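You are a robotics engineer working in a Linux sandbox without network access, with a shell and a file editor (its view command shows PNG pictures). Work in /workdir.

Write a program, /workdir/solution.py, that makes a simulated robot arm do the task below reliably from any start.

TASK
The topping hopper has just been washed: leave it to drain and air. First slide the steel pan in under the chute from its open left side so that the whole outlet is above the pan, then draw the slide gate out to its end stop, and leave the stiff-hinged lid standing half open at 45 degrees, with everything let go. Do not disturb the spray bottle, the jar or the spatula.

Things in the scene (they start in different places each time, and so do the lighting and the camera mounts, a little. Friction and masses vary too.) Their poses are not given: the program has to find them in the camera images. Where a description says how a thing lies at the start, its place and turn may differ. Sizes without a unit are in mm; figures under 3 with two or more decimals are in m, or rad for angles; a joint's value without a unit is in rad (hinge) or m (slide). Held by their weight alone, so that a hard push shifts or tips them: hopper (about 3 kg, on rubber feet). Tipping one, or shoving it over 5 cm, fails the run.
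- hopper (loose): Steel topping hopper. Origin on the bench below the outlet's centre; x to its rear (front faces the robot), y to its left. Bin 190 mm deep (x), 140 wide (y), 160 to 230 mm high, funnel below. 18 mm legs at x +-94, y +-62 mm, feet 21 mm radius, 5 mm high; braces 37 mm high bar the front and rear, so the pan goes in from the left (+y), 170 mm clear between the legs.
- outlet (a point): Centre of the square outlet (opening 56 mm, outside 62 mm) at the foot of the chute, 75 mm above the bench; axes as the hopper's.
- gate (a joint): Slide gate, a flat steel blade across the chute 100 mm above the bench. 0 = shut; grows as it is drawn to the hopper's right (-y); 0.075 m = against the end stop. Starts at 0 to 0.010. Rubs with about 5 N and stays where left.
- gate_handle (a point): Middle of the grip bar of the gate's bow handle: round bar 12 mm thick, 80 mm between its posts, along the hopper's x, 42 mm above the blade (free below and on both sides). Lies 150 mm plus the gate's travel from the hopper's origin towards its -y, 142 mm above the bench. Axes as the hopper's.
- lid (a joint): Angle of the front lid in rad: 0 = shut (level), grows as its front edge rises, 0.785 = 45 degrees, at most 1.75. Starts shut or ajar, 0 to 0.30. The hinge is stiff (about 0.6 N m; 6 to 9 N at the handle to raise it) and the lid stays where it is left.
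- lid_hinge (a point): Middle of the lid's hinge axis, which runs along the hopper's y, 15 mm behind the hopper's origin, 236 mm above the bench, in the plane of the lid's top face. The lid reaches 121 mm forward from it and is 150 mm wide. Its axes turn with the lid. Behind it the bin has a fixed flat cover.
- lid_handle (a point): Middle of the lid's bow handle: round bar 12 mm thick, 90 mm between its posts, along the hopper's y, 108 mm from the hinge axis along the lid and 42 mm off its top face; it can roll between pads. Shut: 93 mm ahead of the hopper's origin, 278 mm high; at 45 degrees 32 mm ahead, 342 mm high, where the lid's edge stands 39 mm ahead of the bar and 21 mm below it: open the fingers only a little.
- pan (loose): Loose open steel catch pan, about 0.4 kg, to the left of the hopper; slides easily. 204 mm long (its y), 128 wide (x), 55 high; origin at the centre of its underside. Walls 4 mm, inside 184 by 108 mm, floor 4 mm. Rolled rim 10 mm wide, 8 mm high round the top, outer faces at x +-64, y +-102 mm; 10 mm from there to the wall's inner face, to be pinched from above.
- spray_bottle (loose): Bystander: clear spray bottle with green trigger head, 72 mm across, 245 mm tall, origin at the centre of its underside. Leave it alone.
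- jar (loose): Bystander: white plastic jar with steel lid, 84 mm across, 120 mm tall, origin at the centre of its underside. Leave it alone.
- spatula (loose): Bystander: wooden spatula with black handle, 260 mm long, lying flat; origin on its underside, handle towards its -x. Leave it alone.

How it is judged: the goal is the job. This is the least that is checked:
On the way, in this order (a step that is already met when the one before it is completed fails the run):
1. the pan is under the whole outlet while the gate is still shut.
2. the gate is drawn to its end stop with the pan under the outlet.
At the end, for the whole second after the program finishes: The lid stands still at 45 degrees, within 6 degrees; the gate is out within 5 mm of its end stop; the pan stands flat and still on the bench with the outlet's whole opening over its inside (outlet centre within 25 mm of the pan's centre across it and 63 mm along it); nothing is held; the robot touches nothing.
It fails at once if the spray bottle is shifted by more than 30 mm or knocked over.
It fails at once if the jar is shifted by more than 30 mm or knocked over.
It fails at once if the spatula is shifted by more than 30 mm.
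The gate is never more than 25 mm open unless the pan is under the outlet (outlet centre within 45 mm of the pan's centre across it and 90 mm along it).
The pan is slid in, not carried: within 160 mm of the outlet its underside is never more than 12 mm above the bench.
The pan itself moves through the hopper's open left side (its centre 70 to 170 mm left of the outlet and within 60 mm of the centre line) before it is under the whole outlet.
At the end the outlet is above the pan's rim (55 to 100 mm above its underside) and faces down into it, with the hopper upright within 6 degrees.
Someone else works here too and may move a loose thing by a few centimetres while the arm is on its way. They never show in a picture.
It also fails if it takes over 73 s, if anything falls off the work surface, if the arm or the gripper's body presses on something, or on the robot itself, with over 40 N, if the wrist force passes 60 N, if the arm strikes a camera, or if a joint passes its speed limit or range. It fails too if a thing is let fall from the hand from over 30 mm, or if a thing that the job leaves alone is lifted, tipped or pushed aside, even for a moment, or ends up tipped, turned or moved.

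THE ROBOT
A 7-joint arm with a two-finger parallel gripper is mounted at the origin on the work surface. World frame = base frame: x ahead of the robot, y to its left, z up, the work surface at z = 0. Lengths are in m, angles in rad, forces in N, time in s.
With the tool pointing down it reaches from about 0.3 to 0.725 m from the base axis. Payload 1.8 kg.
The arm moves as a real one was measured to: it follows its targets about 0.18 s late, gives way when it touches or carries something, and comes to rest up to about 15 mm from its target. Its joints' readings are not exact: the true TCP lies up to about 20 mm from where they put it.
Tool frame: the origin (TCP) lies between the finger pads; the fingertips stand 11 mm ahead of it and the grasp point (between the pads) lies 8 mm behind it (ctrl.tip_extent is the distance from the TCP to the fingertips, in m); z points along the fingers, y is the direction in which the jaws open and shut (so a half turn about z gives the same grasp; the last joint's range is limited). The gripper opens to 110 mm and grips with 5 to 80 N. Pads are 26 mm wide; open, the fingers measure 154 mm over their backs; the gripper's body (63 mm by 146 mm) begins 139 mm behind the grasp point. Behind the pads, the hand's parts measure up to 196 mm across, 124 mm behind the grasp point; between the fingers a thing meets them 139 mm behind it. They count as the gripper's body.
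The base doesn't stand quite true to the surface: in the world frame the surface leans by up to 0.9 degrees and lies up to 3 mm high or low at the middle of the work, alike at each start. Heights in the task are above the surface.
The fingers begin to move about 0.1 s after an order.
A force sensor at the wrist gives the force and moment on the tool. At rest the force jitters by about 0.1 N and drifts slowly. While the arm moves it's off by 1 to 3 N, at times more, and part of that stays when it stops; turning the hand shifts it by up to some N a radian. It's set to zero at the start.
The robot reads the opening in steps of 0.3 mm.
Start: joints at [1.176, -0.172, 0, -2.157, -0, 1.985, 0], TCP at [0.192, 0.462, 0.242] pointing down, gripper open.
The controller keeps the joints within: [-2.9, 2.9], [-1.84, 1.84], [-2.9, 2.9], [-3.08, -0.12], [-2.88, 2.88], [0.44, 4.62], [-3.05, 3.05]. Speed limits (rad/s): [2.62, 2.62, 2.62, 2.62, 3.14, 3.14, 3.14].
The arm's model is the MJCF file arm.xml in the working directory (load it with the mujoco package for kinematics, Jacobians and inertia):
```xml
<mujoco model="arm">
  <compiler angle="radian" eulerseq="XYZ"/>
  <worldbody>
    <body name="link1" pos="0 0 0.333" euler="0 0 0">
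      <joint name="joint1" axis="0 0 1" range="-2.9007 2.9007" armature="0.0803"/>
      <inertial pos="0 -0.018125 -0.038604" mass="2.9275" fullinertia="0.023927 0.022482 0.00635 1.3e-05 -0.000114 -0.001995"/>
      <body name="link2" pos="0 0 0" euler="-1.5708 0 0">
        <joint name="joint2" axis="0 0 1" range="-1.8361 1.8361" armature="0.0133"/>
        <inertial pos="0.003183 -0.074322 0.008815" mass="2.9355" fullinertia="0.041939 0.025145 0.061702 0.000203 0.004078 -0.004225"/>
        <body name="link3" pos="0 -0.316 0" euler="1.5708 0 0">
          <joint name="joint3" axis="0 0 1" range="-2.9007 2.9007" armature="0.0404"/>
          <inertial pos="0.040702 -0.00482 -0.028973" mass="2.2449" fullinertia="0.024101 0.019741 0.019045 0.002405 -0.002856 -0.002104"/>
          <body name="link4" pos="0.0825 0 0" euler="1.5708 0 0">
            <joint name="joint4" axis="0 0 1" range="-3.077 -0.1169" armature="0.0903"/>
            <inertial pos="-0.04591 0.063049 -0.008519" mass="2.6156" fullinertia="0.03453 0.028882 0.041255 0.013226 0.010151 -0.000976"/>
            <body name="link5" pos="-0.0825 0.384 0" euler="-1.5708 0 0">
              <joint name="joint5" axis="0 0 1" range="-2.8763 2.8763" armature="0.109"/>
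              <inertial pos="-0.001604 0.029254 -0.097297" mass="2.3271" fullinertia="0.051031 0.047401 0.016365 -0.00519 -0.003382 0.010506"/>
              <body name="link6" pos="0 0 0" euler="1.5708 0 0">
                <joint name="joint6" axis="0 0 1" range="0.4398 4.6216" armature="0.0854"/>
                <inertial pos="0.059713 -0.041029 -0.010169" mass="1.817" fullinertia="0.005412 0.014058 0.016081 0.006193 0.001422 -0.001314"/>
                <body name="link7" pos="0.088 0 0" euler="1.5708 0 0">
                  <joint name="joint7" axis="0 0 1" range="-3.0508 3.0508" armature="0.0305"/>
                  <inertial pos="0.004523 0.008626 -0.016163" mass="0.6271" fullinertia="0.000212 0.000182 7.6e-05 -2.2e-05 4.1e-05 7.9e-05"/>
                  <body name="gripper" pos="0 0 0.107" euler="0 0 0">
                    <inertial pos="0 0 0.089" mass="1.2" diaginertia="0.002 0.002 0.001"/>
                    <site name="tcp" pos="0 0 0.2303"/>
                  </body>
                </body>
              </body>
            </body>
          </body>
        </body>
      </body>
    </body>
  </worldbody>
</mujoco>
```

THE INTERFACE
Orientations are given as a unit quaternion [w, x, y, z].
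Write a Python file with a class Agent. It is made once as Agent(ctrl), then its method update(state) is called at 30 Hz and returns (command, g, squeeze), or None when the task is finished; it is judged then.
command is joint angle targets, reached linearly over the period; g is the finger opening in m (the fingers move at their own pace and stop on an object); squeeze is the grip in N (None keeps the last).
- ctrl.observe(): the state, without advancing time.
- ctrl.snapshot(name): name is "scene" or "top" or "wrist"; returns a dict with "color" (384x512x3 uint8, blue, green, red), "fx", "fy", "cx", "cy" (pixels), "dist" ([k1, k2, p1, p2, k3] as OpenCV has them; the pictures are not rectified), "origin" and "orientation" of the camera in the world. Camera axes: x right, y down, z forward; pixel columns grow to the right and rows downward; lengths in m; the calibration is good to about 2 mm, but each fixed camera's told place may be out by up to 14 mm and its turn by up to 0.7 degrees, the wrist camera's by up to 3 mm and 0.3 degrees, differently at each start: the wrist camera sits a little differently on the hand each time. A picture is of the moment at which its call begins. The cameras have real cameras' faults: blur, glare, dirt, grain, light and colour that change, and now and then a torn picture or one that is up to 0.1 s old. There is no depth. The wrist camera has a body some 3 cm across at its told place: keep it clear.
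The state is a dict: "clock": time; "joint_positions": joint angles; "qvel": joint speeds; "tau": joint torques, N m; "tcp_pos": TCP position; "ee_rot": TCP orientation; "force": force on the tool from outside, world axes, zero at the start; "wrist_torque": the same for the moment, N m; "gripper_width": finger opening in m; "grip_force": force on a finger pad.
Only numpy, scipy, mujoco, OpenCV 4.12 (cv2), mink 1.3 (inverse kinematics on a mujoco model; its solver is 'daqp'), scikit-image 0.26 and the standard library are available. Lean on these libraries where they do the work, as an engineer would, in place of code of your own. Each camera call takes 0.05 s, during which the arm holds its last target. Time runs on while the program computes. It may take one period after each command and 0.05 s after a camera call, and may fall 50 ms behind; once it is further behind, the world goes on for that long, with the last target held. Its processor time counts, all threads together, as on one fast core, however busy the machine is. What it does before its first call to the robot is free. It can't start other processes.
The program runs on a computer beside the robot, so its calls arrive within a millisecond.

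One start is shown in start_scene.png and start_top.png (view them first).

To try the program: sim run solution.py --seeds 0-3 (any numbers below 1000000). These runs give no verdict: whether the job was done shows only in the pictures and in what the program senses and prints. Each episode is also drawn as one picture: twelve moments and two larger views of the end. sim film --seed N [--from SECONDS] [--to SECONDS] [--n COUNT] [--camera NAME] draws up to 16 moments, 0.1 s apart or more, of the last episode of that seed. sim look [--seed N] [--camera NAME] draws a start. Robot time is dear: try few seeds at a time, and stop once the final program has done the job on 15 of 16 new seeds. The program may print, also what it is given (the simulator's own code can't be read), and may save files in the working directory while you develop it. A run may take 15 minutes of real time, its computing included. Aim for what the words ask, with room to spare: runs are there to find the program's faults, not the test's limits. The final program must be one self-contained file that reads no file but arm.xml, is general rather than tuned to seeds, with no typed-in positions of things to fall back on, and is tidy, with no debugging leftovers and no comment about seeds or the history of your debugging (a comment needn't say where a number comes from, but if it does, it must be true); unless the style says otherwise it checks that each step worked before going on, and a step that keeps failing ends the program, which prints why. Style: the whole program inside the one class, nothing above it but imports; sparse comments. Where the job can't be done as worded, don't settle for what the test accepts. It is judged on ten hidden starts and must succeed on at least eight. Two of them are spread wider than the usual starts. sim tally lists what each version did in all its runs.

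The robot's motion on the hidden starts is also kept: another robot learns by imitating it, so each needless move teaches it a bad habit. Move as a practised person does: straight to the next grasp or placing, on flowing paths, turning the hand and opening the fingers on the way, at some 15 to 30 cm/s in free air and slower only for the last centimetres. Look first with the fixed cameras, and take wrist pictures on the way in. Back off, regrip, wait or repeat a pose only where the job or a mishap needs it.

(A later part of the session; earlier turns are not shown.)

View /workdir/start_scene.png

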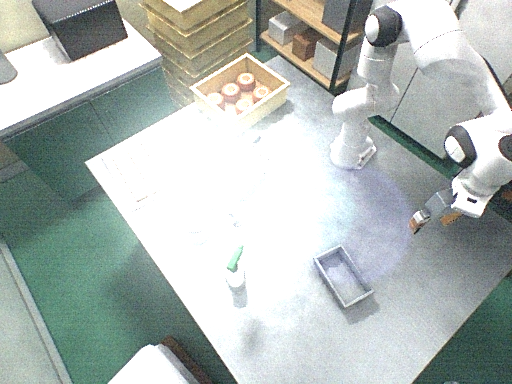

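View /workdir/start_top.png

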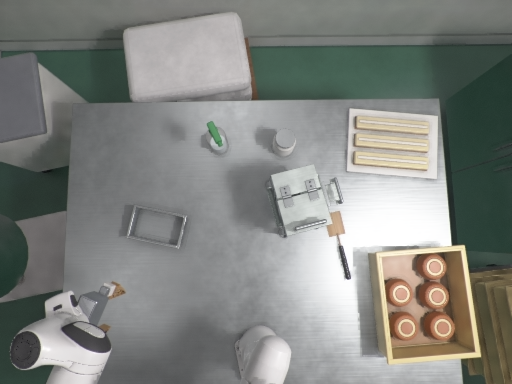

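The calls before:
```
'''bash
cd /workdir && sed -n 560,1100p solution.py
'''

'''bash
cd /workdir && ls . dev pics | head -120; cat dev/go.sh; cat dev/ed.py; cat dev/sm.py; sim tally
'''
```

```text
        first = np.vstack([np.linspace(start, doorway, 6), np.linspace(doorway, end, 5)[1:]])[1:-1] * scale
        free = least_squares(lambda f: costs(f[None])[0], first.ravel(), slopes, method="lm", max_nfev=25, ftol=1e-3).x
        flat = self.curve(knots(free[None])[0], 80)
        route = np.zeros((len(flat), 6))
        route[:, [0, 1, 5]] = flat
        gaps = room(flat)
        return route, (gaps - np.minimum(gaps[0], 0)).min()

    # ---------------------------------------------------------------- motion

    @staticmethod
    def turn(pose):
        return Rotation.from_rotvec([pose[3], pose[4], 0]) * Rotation.from_rotvec([0, 0, pose[5]])

    @staticmethod
    def as_pose(position, turn):
        _, _, z, w = turn.as_quat(canonical=True)
        yaw = 2 * np.arctan2(z, w)
        return np.r_[position, (turn * Rotation.from_rotvec([0, 0, -yaw])).as_rotvec()[:2], yaw]

    def compose(self, frame, pose):
        turn = self.turn(frame)
        return self.as_pose(frame[:3] + turn.apply(pose[:3]), turn * self.turn(pose))

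    def inverse(self, pose):
        turn = self.turn(pose).inv()
        return self.as_pose(-turn.apply(pose[:3]), turn)

    def withdrawn(self, pose, distance):
        return np.r_[pose[:3] + self.turn(pose).apply([0, 0, distance]), pose[3:]]

    def tool(self):
        self.data.qpos[:] = self.state["joint_positions"]
        mujoco.mj_kinematics(self.model, self.data)
        site = self.data.site("tcp")
        return site.xpos.copy(), Rotation.from_matrix(site.xmat.reshape(3, 3))

    def camera_pose(self, name, raw):
        origin, axes = np.array(raw["origin"]), Rotation.from_quat(raw["orientation"], scalar_first=True)
        if name != "wrist":
            return origin + self.camera_shift[name], axes.as_matrix()
        position, turn = self.tool()
        correction = turn * Rotation.from_quat(self.state["ee_rot"], scalar_first=True).inv()
        return position + correction.apply(origin - self.state["tcp_pos"]), (correction * axes).as_matrix()

    def hand(self):
        position, turn = self.tool()
        return self.as_pose(position + turn.apply(self.GRASP), turn * self.DOWN)

    def here(self):
        return self.compose(self.inverse(self.anchor), self.target)

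    def force(self):
        return self.state["force"] - self.force_zero

    def tare(self):
        self.force_zero = np.array(self.state["force"])

    def set_anchor(self, pose):
        """Paths are given in the anchor's frame, which glides to self.goal whenever a picture moves that."""
        self.anchor, self.goal, self.anchor_rate = np.array(pose[:6]), np.array(pose[:6]), np.zeros(6)

    def soften(self, directions, force):
        """Along these directions the hand gives way until it feels this force."""
        self.soft, self.wanted_force = directions, force

    def relax(self):
        """Takes the hand's present place as its target, so that it stops pressing."""
        joints = np.array(self.state["joint_positions"])
        self.target = self.hand()
        self.ik.update(joints)
        self.history = [(self.state["clock"], joints)]
        self.speeds, self.trim, self.drive = np.zeros(7), np.zeros(7), np.zeros(7)
        self.give, self.push = np.zeros(3), np.zeros(3)
        self.soften(np.zeros((3, 3)), np.zeros(3))
        self.effort, self.next_picture, self.pause_ahead = 0, 0, False

    @staticmethod
    def curve(points, samples=120):
        degree = min(3, len(points) - 1)
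        knots = np.r_[[0] * degree, np.linspace(0, 1, len(points) - degree + 1), [1] * degree]
        return BSpline(knots, np.array(points), degree)(np.linspace(0, 1, samples))

    @staticmethod
    def lengths(path):
        return np.r_[0, np.cumsum(np.linalg.norm(np.diff(path, axis=0) * [1, 1, 1, 0.15, 0.15, 0.15], axis=1))]

    def picture_due(self, interval):
        """Gives one period's notice, so that the arm is sent ahead to bridge the camera's pause."""
        if self.pause_ahead:
            self.pause_ahead, self.next_picture = False, self.state["clock"] + interval
            return True
        self.pause_ahead = self.state["clock"] >= self.next_picture
        return False

    def step_time(self):
        return min(self.state["clock"] + self.PERIOD - self.history[-1][0], 0.1)

    def follow(self, path, speed=0.28, gather=0.8, creep=0.05, creep_from=0.0, watch=None, ready=None, standoff=0.0, limit=20):
        """Runs along a path, slowing to creep near its end. Ends early, with True, when watch says so."""
        lengths = self.lengths(path)
        bends = np.linalg.norm(np.gradient(np.gradient(path[:, :3], lengths, axis=0), lengths, axis=0), axis=1)
        cruise = np.minimum(np.sqrt(0.8 / (bends + 1e-6)), speed)
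        done = pace = waited = 0.0
        self.history, self.pause_ahead = [(self.state["clock"], self.history[-1][1])], False
        while done < lengths[-1]:
            remaining = lengths[-1] - done
            if watch and watch(remaining):
                return True
            if np.linalg.norm(self.force()) > limit:
                raise RuntimeError("the hand met unexpected resistance")
            dt = self.step_time()
            free = remaining
            if ready and remaining > standoff - 0.002 and not ready():
                free = max(remaining - standoff, 0)
                waited += dt * (free < 0.002)
                if waited > 2:
                    raise RuntimeError("the wrist camera did not find the place to grasp")
            ahead = lengths >= min(done, lengths[-1])
            bending = np.sqrt(cruise[ahead] ** 2 + 1.0 * (lengths[ahead] - done)).min()
            allowed = min(speed, bending, creep + 2.5 * max(remaining - creep_from, 0), np.sqrt(1.0 * free))
            # The arm's controller caps each joint's error, and with it the speed the joint can follow.
            allowed = min(allowed, max(pace, 0.03) * 0.19 / max(self.effort, 1e-3))
            pace = np.clip(allowed, pace - 1.5 * dt, pace + gather * dt)
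            done += pace * dt
            self.anchor_rate += (49 * (self.goal - self.anchor) - 14 * self.anchor_rate) * dt / (1 + 14 * dt)
            self.anchor += self.anchor_rate * dt
            self.target = self.compose(self.anchor, np.array([np.interp(done, lengths, column) for column in path.T]))
            yield self.command()
        return False

    def hold(self, seconds):
        end = self.state["clock"] + seconds
        while self.state["clock"] < end:
            yield self.command()

    def command(self):
        """Joint targets that make the soft, lagging arm follow self.target."""
        now, joints, dt = self.state["clock"], self.state["joint_positions"], self.step_time()
        self.give += self.soft @ (self.force() - self.wanted_force) * 0.004 * dt
        turn = self.turn(self.target) * self.DOWN
        self.ik_hand.set_target(mink.SE3.from_rotation_and_translation(
            mink.SO3(turn.as_quat(scalar_first=True)), self.target[:3] + self.give - turn.apply(self.GRASP)))
        for _ in range(3):
            rate = mink.solve_ik(self.ik, [self.ik_hand, self.ik_elbow], 1.0, "daqp", 3e-4, limits=self.ik_limits)
            self.ik.integrate_inplace(rate, 1.0)
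        speeds = (self.ik.q - self.history[-1][1]) / dt
        speeds /= max(1, np.abs(speeds).max() / 1.8)
        wanted = self.history[-1][1] + speeds * dt
        self.ik.update(wanted)
        self.history = self.history[-8:] + [(now + self.PERIOD, wanted)]

        self.data.qpos[:] = joints
        mujoco.mj_forward(self.model, self.data)
        flange, tip, inertial = np.zeros((6, 7)), np.zeros((6, 7)), np.zeros(7)
        mujoco.mj_jacBody(self.model, self.data, flange[:3], flange[3:], self.model.body("gripper").id)
        mujoco.mj_jacSite(self.model, self.data, tip[:3], tip[3:], self.model.site("tcp").id)
        mujoco.mj_mulM(self.model, self.data, inertial, (speeds - self.speeds) / dt)
        self.speeds = speeds
        spring = self.JOINT_SPRING + flange.T @ self.FLANGE_SPRING @ flange
        damper = self.JOINT_DAMPER + flange.T @ self.FLANGE_DAMPER @ flange

        self.effort = np.abs(np.linalg.solve(spring, damper @ speeds)).max()

        times, past = zip(*self.history)
        error = np.array([np.interp(now - self.DELAY, times, column) for column in np.array(past).T]) - joints
        error -= np.linalg.pinv(tip, 0.02)[:, :3] @ self.soft @ tip[:3] @ error
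        self.trim = np.clip(self.trim + 2.0 * error * dt, -0.05, 0.05)
        torque = (0.7 * inertial + damper @ speeds + self.FRICTION * np.tanh((speeds + 2 * error) / 0.025)
                  + tip[:3].T @ (self.push - self.wanted_force))
        self.drive += 0.7 * (np.linalg.solve(spring, torque) + 0.5 * error - self.drive)
        lead = speeds * self.CAMERA_PAUSE / 2 * self.pause_ahead
        return np.clip(wanted + lead + self.drive + self.trim, *(self.model.jnt_range + [0.02, -0.02]).T)

    def note(self, *a):
        pass

    # ---------------------------------------------------------------- shapes

    @staticmethod
    def wireframe(lines, boxes, spacing):
        """Samples polylines (corners, part, radius) in mm; boxes (part, low, high) hide what lies behind."""
        rows = []
        for corners, part, radius in lines:
            for a, b in zip(np.array(corners[:-1], float), np.array(corners[1:], float)):
                length = np.linalg.norm(b - a)
                count = max(1, round(length / spacing))
                rows += [[*(a + (b - a) * (i + 0.5) / count) / 1000, *(b - a) / length, radius / 1000, part]
                         for i in range(count)]
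        rows = np.array(rows)
        box_part, low, high = map(np.array, zip(*boxes))
        return SimpleNamespace(points=rows[:, :3], along=rows[:, 3:6], radius=rows[:, 6], part=rows[:, 7].astype(int),
                               box_part=box_part, low=low / 1000, high=high / 1000)

    @staticmethod
    def rectangle(x0, x1, y0, y1, z):
        return [(x0, y0, z), (x1, y0, z), (x1, y1, z), (x0, y1, z), (x0, y0, z)]

    @staticmethod
    def circle(x, y, z, r):
        return [(x + r * np.cos(a), y + r * np.sin(a), z) for a in np.linspace(0, 2 * np.pi, round(r / 2) + 3)]

    def hopper_shape(self):
        body, lid, gate = self.BODY, self.LID, self.GATE
        lines = [(self.rectangle(18, 97, -73, 73, 235), body, 0), (self.rectangle(-106, 11, -75, 75, 236), lid, 0),
                 (self.rectangle(-44, 44, -116, -103, 109), body, 0),
                 ([(-47, -140, 99), (-47, -161, 99), (47, -161, 99), (47, -140, 99)], gate, 0)]
        boxes = [(body, (-93, -68, 160), (93, 68, 233)), (body, (-66, -90, 148), (66, 90, 158)),
                 (body, (-42, -114, 96), (42, 50, 106)), (gate, (-31, -158, 95), (31, -60, 97)),
                 (lid, (-104, -73, 233), (9, 73, 235))]
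        for s in (-1, 1):
            lines += [([(20, 27 * s, 237), (49, 27 * s, 237), (49, 57 * s, 237), (20, 57 * s, 237)], body, 0),
                      ([(10, 27 * s, 238), (-18, 27 * s, 238), (-18, 57 * s, 238), (10, 57 * s, 238)], lid, 0),
                      ([(-70, 75 * s, 160), (-70, 95 * s, 160), (70, 95 * s, 160), (70, 75 * s, 160)], body, 0),
                      ([(-93, -45, 242), (-93, -45, 278), (-93, 45, 278), (-93, 45, 242)], lid, 6 * s),
                      ([(-40, -150, 106), (-40, -150, 142), (40, -150, 142), (40, -150, 106)], gate, 6 * s)]
            for x in (-94, 94):
                lines += [(self.circle(x, 62 * s, 4, 21), body, 0)]
                lines += [([(x + a, 62 * s + b, 10), (x + a, 62 * s + b, 150)], body, 0) for a in (-9, 9) for b in (-9, 9)]
                boxes += [(body, (x - 8, 62 * s - 8, 5), (x + 8, 62 * s + 8, 160))]
        return self.wireframe(lines, boxes, 11)

    def pan_shape(self):
        body = self.BODY
        lines = [(self.rectangle(-x, x, -x - 38, x + 38, z), body, 0)
                 for x, z in ((63.5, 54.5), (63.5, 47.5), (54, 55), (54, 4), (58, 0))]
        boxes = [(body, (-57, -95, 1), (57, 95, 3))]
        for s in (-1, 1):
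            for x, half, z in ((56, 1, 1), (59, 4, 48)):
                boxes += [(body, (x * s - half, -95, z), (x * s + half, 95, 54)),
                          (body, (-57, (x + 38) * s - half, z), (57, (x + 38) * s + half, 54))]
        return self.wireframe(lines, boxes, 10)

    def jar_shape(self):
        lines = [(self.circle(0, 0, 119, 37), self.BODY, 0), (self.circle(0, 0, 3, 42), self.BODY, 0),
                 (self.circle(0, 0, 95, 42), self.BODY, 0)]
        lines += [([(0, 0, 5), (0, 0, 95)], self.BODY, r) for r in (-42, 42)]
        return self.wireframe(lines, [(self.BODY, (-29, -29, 5), (29, 29, 117))], 10)

    def part_frames(self, pose):
        body = self.turn(pose).as_matrix()
        lid = body @ cv2.Rodrigues(np.array([0, pose[6], 0.0]))[0]
        return np.array([body, lid, body]), pose[:3] + [np.zeros(3), (body - lid) @ self.HINGE, -body[:, 1] * pose[7]]

    # ---------------------------------------------------------------- vision

    def picture(self, name):
        """Takes a picture and returns its undistorted, contrast-normalised edges, with the robot masked out."""
        raw = self.ctrl.snapshot(name)
        matrix = np.array([[raw["fx"], 0, raw["cx"]], [0, raw["fy"], raw["cy"]], [0, 0, 1]])
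        if name not in self.maps:
            self.maps[name] = cv2.initUndistortRectifyMap(matrix, np.array(raw["dist"]), None, matrix,
                                                          raw["color"].shape[1::-1], cv2.CV_32FC1)
        color = cv2.remap(raw["color"], *self.maps[name], cv2.INTER_LINEAR, borderMode=cv2.BORDER_REPLICATE)
        shot = SimpleNamespace(name=name, color=color, close=name == "wrist", focal=matrix.diagonal()[:2], centre=matrix[:2, 2])
        shot.origin, shot.axes = self.camera_pose(name, raw)
        shot.clear = self.finger_mask(shot) if shot.close else self.arm_mask(shot)
        gray = cv2.cvtColor(color, cv2.COLOR_BGR2GRAY).astype(np.float32)
        shot.gradient, shot.strength = self.gradients(gray, shot.clear, 1.0 if shot.close else 0.6)
        shot.step = 2 if shot.close else 1
        coarse = (self.gradients(cv2.pyrDown(gray), shot.clear[::2, ::2], 0.5) if shot.close
                  else (shot.gradient, shot.strength))
        shot.layers = np.pad(self.direction_layers(*coarse), ((0, 0), (self.BORDER,) * 2, (self.BORDER,) * 2))
        self.state = self.ctrl.observe()
        return shot

    @staticmethod
    def gradients(gray, clear, blur):
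        gray = cv2.GaussianBlur(gray, (0, 0), blur)
        gx, gy = (cv2.Scharr(gray, cv2.CV_32F, d, 1 - d, scale=1 / 32) for d in (1, 0))
        size = cv2.magnitude(gx, gy)
        return cv2.merge([gx, gy]), clear / (size + cv2.blur(size, (15, 15)) + 0.7)

    @staticmethod
    def direction_layers(gradient, strength):
        """Edge evidence for each of 8 normal directions; clutter averages to zero."""
        gx, gy = (g * strength * 100 for g in cv2.split(gradient))
        across = [np.abs(cv2.addWeighted(gx, np.cos(a), gy, np.sin(a), 0)) for a in np.arange(8) * np.pi / 8]
        layers = [cv2.GaussianBlur(np.maximum(across[i] - across[i - 4], 0), (3, 3), 0.7) for i in range(8)]
        return np.array([layer - cv2.blur(layer, (11, 11)) * 0.7 for layer in layers]).astype(np.int8)

    @staticmethod
    def project(shot, points):
        local = (points - shot.origin) @ shot.axes
        depth = np.maximum(local[..., 2:], 0.02)
        return local[..., :2] / depth * shot.focal + shot.centre, depth

    @staticmethod
    def ray(shot, pixel):
        return shot.axes @ np.append((pixel - shot.centre) / shot.focal, 1)

    def on_level(self, shot, pixel, height):
        ray = self.ray(shot, pixel)
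        return shot.origin + ray * (height - shot.origin[2]) / ray[2]

    def finger_mask(self, shot):
        mask = np.ones(shot.color.shape[:2], np.uint8)
        finger = np.array([(13, 0, 11), (-13, 0, 11), (15, 23, -41), (15, 37, -80), (11, 43, -106), (11, 46, -135),
                           (-13, 0, -135), (11, 0, -135)]) / 1000 + [0, self.state["gripper_width"] / 2, 0]
        palm = np.array([(x, y, -0.155) for x in (-0.03, 0.028) for y in (-0.1, 0.1)])
        for part in (finger, finger * [1, -1, 1], palm):
            pixels = self.project(shot, shot.origin + (part - self.mount[0]) @ self.mount[1] @ shot.axes.T)[0]
            cv2.fillConvexPoly(mask, cv2.convexHull(pixels.astype(np.int32)), 0)
        return cv2.erode(mask, np.ones((11, 11), np.uint8))

    def arm_mask(self, shot):
        mask = np.ones(shot.color.shape[:2], np.uint8)
        position, turn = self.tool()
        links = [np.zeros(3), *self.data.xpos[2:]]
        hand = position + turn.apply([(0, 0, -0.17), (0, 0, 0), (0, -0.06, -0.16), (0, 0.06, -0.16), (0.066, 0, -0.21)])
        rods = [(a, b, 0.075) for a, b in zip(links, links[1:])]
        rods += [(links[-1], hand[0], 0.055), (hand[0], hand[1], 0.03), (hand[2], hand[3], 0.05), (hand[0], hand[4], 0.035)]
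        for a, b, radius in rods:
            pixels, depth = self.project(shot, np.array([a, b]))
            cv2.line(mask, *map(tuple, pixels.astype(int).tolist()), 0, int(2 * radius * shot.focal[0] / depth.min()))
        return mask

    def outline(self, shot, shape, pose):
        """The wireframe's unhidden points: in the world, in the picture, their normals there and their parts."""
        axes, origins = self.part_frames(pose)
        points = np.einsum("nij,nj->ni", axes[shape.part], shape.points) + origins[shape.part]
        along = np.einsum("nij,nj->ni", axes[shape.part], shape.along)
        side = np.cross(along, shot.origin - points)
        points += side * (shape.radius / np.linalg.norm(side, axis=1))[:, None]
        eye = np.einsum("pi,pij->pj", shot.origin - origins, axes)[shape.box_part]
        slopes = 1 / (axes.transpose(0, 2, 1) @ (points - shot.origin).T + 1e-9)[shape.box_part]
        a, b = (shape.low - eye)[..., None] * slopes, (shape.high - eye)[..., None] * slopes
        seen = (np.minimum(a, b).max(1) > np.minimum(np.maximum(a, b).min(1), 1)).all(0)
        points, along = points[seen], along[seen]
        pixels = self.project(shot, points)[0]
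        normals = (self.project(shot, points + 0.001 * along)[0] - pixels)[:, ::-1] * [1, -1]
        return points, pixels, normals / (np.linalg.norm(normals, axis=1, keepdims=True) + 1e-9), shape.part[seen]

    @staticmethod
    def layer_of(normals, turned=0.0):
        return np.round((np.arctan2(normals[:, 1], normals[:, 0]) - turned) * 8 / np.pi).astype(int) % 8

    def search(self, shot, shape, pose, reach, yaws, heights=(0,)):
        """Slides the outline, turned and raised in each way, over the picture; returns each way's best (votes, pose)."""
        points, _, normals, _ = self.outline(shot, shape, pose)
        middle = points.mean(0)
        span = min(int(reach * shot.focal[0] / np.linalg.norm(middle - shot.origin) / shot.step) + 1, self.BORDER // 2)
        windows = sliding_window_view(shot.layers, (2 * span + 1, 2 * span + 1), axis=(1, 2))
        found = []
        for yaw, height in product(yaws, heights):
            trial = (points - pose[:3]) @ cv2.Rodrigues(np.array([0, 0, -yaw], float))[0] + pose[:3] + [0, 0, height]
            u, v = np.round(self.project(shot, trial)[0] / shot.step).astype(int).T + self.BORDER - span
            inside = (u >= 0) & (v >= 0) & (u < windows.shape[2]) & (v < windows.shape[1])
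            if not inside.any():
                continue
            votes = windows[self.layer_of(normals[inside], yaw), v[inside], u[inside]].sum(0, dtype=np.int16)
            shift = np.array(np.unravel_index(votes.argmax(), votes.shape))[::-1] - span
            middle = trial[inside].mean(0)
            moved = self.on_level(shot, self.project(shot, middle)[0] + shift * shot.step, middle[2])
            found.append((votes.max(), pose + np.r_[moved - middle + [0, 0, height], 0, 0, yaw, 0, 0]))
        return found

    @staticmethod
    def leading(found, count, apart):
        """The poses with the most votes, leaving out those close to a better one."""
        poses = []
        for _, pose in sorted(found, key=lambda f: -f[0]):
            if all(np.linalg.norm((pose - other)[[0, 1, 2, 5]] * [1, 1, 0.5, 0.1]) > apart for other in poses):
                poses.append(pose)
                if len(poses) == count:
                    break
        return poses

    def joint_votes(self, shot, pose, part):
        """How well the edges support each value that the lid or the gate can start at."""
        points, _, normals, parts = self.outline(shot, self.shapes["hopper"], pose)
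        axes, origins = self.part_frames(pose)
        axis, hinge = axes[0, :, 1], origins[0] + axes[0] @ self.HINGE
        changes = np.outer(self.START_VALUES[part] - pose[5 + part], axis)
        if part == self.LID:
            trials = hinge + (points[parts == part] - hinge) @ Rotation.from_rotvec(-changes).as_matrix()
        else:
            trials = points[parts == part] - changes[:, None]
        pixels = np.round(self.project(shot, trials)[0] / shot.step).astype(int) + self.BORDER
        u, v = np.moveaxis(np.clip(pixels, 0, np.array(shot.layers.shape[:0:-1]) - 1), -1, 0)
        return shot.layers[self.layer_of(normals[parts == part]), v, u].sum(1)

    def vote_on_joints(self, shot, pose):
        """Highlights on the round bars mislead single pictures, so untouched joints are settled by a running tally."""
        pose = pose.copy()
        for part, tally in self.tallies.items():
            tally += self.joint_votes(shot, pose, part)
            pose[5 + part] = self.START_VALUES[part][tally.argmax()]
        return pose

    def refine(self, shot, shape, pose, prior, spread):
        """Gauss-Newton fit to the nearest edges; returns the pose, its match and the share of the outline in view."""
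        pose = pose.copy()
        for width in (4, 3, 2, 1.5, 1.5) if shot.close else (2, 1.5, 1, 1):
            points, pixels, normals, part = self.outline(shot, shape, pose)
            offsets = np.linspace(-2, 2, 21) * width
            probes = (pixels[:, None] + normals[:, None] * offsets[:, None]).astype(np.float32)
            gradient = cv2.remap(shot.gradient, probes, None, cv2.INTER_LINEAR)
            strength = cv2.remap(shot.strength, probes, None, cv2.INTER_LINEAR)
            across = np.abs(np.einsum("nkc,nc->nk", gradient, normals))
            askew = np.abs(np.einsum("nkc,nc->nk", gradient, normals[:, ::-1] * [1, -1]))
            peaks = (across >= np.roll(across, 1, 1)) & (across >= np.roll(across, -1, 1))
            evidence = peaks * np.maximum(across - askew, 0) * strength * np.exp(-0.5 * (offsets / width) ** 2)
            miss, weight = offsets[evidence.argmax(1)], evidence.max(1)
            depth = self.project(shot, points)[1]
            pull = np.c_[normals * shot.focal, -np.sum(normals * (pixels - shot.centre), 1)] / depth @ shot.axes.T
            axes = self.turn(pose).as_matrix()
            swing = np.cross(axes[:, 1], points - pose[:3] - axes @ self.HINGE)
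            jacobian = np.c_[pull, np.cross(points - pose[:3], pull),
                             np.sum(pull * swing, 1) * (part == self.LID), -pull @ axes[:, 1] * (part == self.GATE)]
            weighted = jacobian.T * weight * 0.5
            pose += np.linalg.solve(weighted @ jacobian + np.diag(spread ** -2.0),
                                    weighted @ miss + (prior - pose) / spread ** 2)
        in_view = strength[:, 10] > 0
        match = weight[in_view].sum() / (in_view.sum() + 10)
        return SimpleNamespace(pose=pose, match=match, view=in_view.sum() / len(shape.points), total=weight[in_view].sum())

    def settle(self, shot, thing, pose, reach):
        """The best fit in a fixed camera's picture within reach of a pose."""
        shape = self.shapes[thing]
        pose = (self.leading(self.search(shot, shape, pose, reach, (0, -0.04, 0.04, -0.08, 0.08)), 1, 0) or [pose])[0]
        if thing == "hopper" and self.LID in self.tallies:
            pose = np.r_[pose[:6], self.START_VALUES[self.LID][self.joint_votes(shot, pose, self.LID).argmax()], pose[7]]
        return self.refine(shot, shape, pose, pose * self.LEVEL, self.FIXED_SPREAD)

    def locate(self, shots, thing, guesses, reach, slack):
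        """Finds the place near the guesses that the fixed cameras together support best; returns a fit for each."""
        yaws, candidates = (0,) if thing == "jar" else (0, -0.1, 0.1), []
        for shot in shots:
            found = [f for guess in guesses for f in self.search(shot, self.shapes[thing], guess, reach, yaws)]
            candidates += self.leading(found, 4, 0.012)
        fits = [[self.settle(shot, thing, pose, slack) for shot in shots] for pose in candidates]
        return max(fits, key=lambda pair: sum(max(fit.match - 0.12, 0) for fit in pair), default=[])

    def hide(self, shot, thing, pose):
        """Blanks a known thing's edges and whatever it covers, so that nothing else is matched to them."""
        mask, shape, (axes, origins) = np.ones_like(shot.clear), self.shapes[thing], self.part_frames(pose)
        for part, low, high in zip(shape.box_part, shape.low, shape.high):
            corners = np.array(list(product(*zip(low, high)))) @ axes[part].T + origins[part]
            cv2.fillConvexPoly(mask, cv2.convexHull(self.project(shot, corners)[0].round().astype(np.int32)), 0)
        for pixel in self.outline(shot, shape, pose)[1].round().astype(int).tolist():
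            cv2.circle(mask, pixel, 1, 0, -1)
        mask = cv2.erode(mask, np.ones((3, 3), np.uint8))
        shot.layers *= np.pad(mask, self.BORDER).astype(np.int8)
        shot.strength *= mask

    def agreed(self, fits, least=0.26):
        """The mean of the good fits that lie with the best one, standing level on the bench; None if there is none."""
        good = [fit.pose for fit in sorted(fits, key=lambda fit: -fit.match) if fit.match > least]
        good = [pose for pose in good if np.linalg.norm((pose - good[0])[:2]) < 0.05]
        return np.mean(good, 0) * self.LEVEL if good else None

    def sight(self, thing, pose, trust, lid_spread=0.001):
        """The thing's pose in a new wrist picture, or None. The more trust, the better a far fit must be to win."""
        shot, shape, level = self.picture("wrist"), self.shapes[thing], pose * self.LEVEL
        yaws = (0, -0.06, 0.06, -0.12, 0.12, -0.18, 0.18)
        starts = [pose, level]
        for start in self.leading(self.search(shot, shape, level, 0.06, yaws), 3, 0.008):
            found = self.search(shot, shape, start, 0.006, (0, -0.025, 0.025), np.array([-0.004, 0, 0.004]))
            starts += self.leading(found, 2, 0.003)

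        def merit(fit):
            jump = np.linalg.norm((fit.pose - pose)[[0, 1, 2, 5]] * [1, 1, 1, 0.12])
            return fit.total * (1 - trust * min(0.2, 15 * jump) - (fit.pose[2] / 0.035) ** 2)

        spread = np.r_[self.WRIST_SPREAD, lid_spread, 0.0001]
        best = max((self.refine(shot, shape, start, level, spread) for start in starts), key=merit)
        good = best.match > 0.25 and best.view > 0.12 and abs(best.pose[2]) < 0.025
        if good and thing == "hopper":
            voted = self.vote_on_joints(shot, best.pose)
            best = self.refine(shot, shape, voted, voted * self.LEVEL, spread)
        self.note("sight", shot, thing, best, best.pose - pose)
        return best.pose if good else None

    def find_bottle(self, shots):
        """The spray bottle's base and points along its green head, or None."""
        for shot in sorted(shots, key=lambda s: self.FIXED.index(s.name)):
            blue, green, red = cv2.split(cv2.blur(shot.color, (3, 3)).astype(np.float32))
            lead = green - np.maximum(red, blue)
            _, labels, stats, centres = cv2.connectedComponentsWithStats((lead > 12 + 0.04 * green).astype(np.uint8))
            places = {i: self.on_level(shot, centres[i], 0.23) for i in np.flatnonzero((stats[:, 4] > 100) & (stats[:, 4] < 900))}
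            blobs = [labels == i for i, (x, y, _) in places.items() if 0.3 < x < 0.9 and abs(y) < 0.55]
            blob = max(blobs, key=lambda b: lead[b].sum(), default=None)
            if blob is None or not shot.clear[blob].all():
                continue
            blob &= lead > 0.5 * np.percentile(lead[blob], 80)
            points = np.array([self.on_level(shot, pixel, 0.23)[:2] for pixel in np.argwhere(blob)[:, ::-1]])
            centre = points.mean(0)
            along = np.linalg.svd(points - centre, full_matrices=False)[2][0]
            extent = (points - centre) @ along
            head = centre + np.linspace(extent.min() + 0.01, extent.max() - 0.01, 4)[:, None] * along
            return SimpleNamespace(base=centre, head=head)
        return None

    def find_wood(self, shot):
        """Points on the bench that have the colour of the spatula's blade."""
        blue, green, red = cv2.split(cv2.blur(shot.color, (3, 3))[::2, ::2].astype(int))
        pixels = 2 * np.argwhere((red - blue > 40) & (red - green > 12))[:, ::-1]
        rays = np.c_[(pixels - shot.centre) / shot.focal, np.ones(len(pixels))] @ shot.axes.T
        return shot.origin[:2] - rays[:, :2] * shot.origin[2] / rays[:, 2:]
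```

```text
.:
arm.xml
data
dev
pics
solution.py
start_scene.png
start_top.png

dev:
ba.py
calib.py
cap.py
dbg.py
ed.py
fake.py
go.sh
idn.py
idn2.py
mk.py
mont.py
ren.py
rep.py
replay.py
sm.py
survey.py
t2.py
tl.py
tp.py
tp2.py
tv.py
u.py
vis.py
z.py
zz.py

pics:
film_27_19.png
film_64_4.png
film_65_4.png
film_68_0.png
film_68_1.png
film_68_2.png
film_69_5.png
film_81_100.png
film_81_101.png
film_81_102.png
film_81_103.png
film_81_104.png
film_81_105.png
look_1.png
m_scene0.png
m_scene1.png
m_top0.png
m_top1.png
m_wrist0.png
m_wrist1.png
z.png
zscene.png
ztop.png
cd /workdir; python dev/mk.py; sim run dev/dbg.py --seeds $1 | python dev/ren.py run
s=open('/workdir/solution.py').read()
def rp(a,b):
    global s
    assert s.count(a)==1,(s.count(a),a)
    s=s.replace(a,b)
def between(a,b,new):
    global s
    i=s.index(a);j=s.index(b,i);s=s[:i]+new+s[j:]
def save(): open('/workdir/solution.py','w').write(s)
from rep import *
for s in sys.argv[1:]:
    d=load('run_'+s);print('==',s);row=[];last=0
    def flush():
        if row:
            P=np.array([r[3].pose for r in row]);print('  %.1f'%last,row[0][2],'m',[int(r[3].match*100) for r in row],'dev',[int(np.linalg.norm(p[:3]-P[-1,:3])*1e3) for p in P],'end',P[-1,[2,6,7]]*1e3);row.clear()
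    for t,n in d['notes']:
        if n[0]=='sight':
            if t-last>.6: flush()
            row.append(n);last=t;continue
        if n[0] in('gate','lid'):continue
        if n[0]=='again':
            sh=[int(np.linalg.norm((p-n[1])[:2])*1e3) for p in n[2]]
            if min(sh,default=0)>5 or max(n[3],default=0)<.28: print('  %.1f'%t,'again',sh,np.round(n[3],2).tolist())
            continue
        if n[0]=='slide' and len(n[4])==8: continue
        flush()
        if n[0]=='slide': print('  %.1f'%t,'PAN m%.2f v%.2f'%(n[3].match,n[3].view),n[4][[0,1,5,6]]*1e3)
        elif n[0]=='route': print('  %.1f'%t,'route %.0f depth %.0f tilt %.0f'%(n[1]*1e3,n[2]*1e3,np.degrees(n[3][3])),n[4][:3]*1e3)
        elif n[0]=='grasp': print('  %.1f'%t,'grasp %.1f'%(n[1]*1e3),n[2])
        elif n[0]!='under': print('  %.1f'%t,n[0],np.array(n[1:],float)*1e3)
    flush()
version 1, dev/cap.py: 2 runs, on seeds 0-1; peak wrist force 0 N, highest fall 0 mm, largest shift of a thing to be left alone 0 mm
version 2, dev/cap.py: 60 runs, on seeds 0-59; peak wrist force 0 N, highest fall 0 mm, largest shift of a thing to be left alone 0 mm
version 3, dev/survey.py: 1 runs, on seeds 19; peak wrist force 2 N, highest fall 0 mm, largest shift of a thing to be left alone 5 mm
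version 4, dev/dbg.py: 1 runs, on seeds 4; peak wrist force 51 N, highest fall 0 mm, largest shift of a thing to be left alone 0 mm
version 5, dev/dbg.py: 1 runs, on seeds 4; peak wrist force 10 N, highest fall 0 mm, largest shift of a thing to be left alone 0 mm
version 6, dev/dbg.py: 4 runs, on seeds 0-2,5; peak wrist force 15 N, highest fall 0 mm, largest shift of a thing to be left alone 0 mm
version 7, dev/dbg.py: 6 runs, on seeds 100-105; peak wrist force 0 N, highest fall 0 mm, largest shift of a thing to be left alone 0 mm
version 8, dev/dbg.py: 6 runs, on seeds 100-105; peak wrist force 11 N, highest fall 0 mm, largest shift of a thing to be left alone 0 mm
The program as it stands hasn't run.
```

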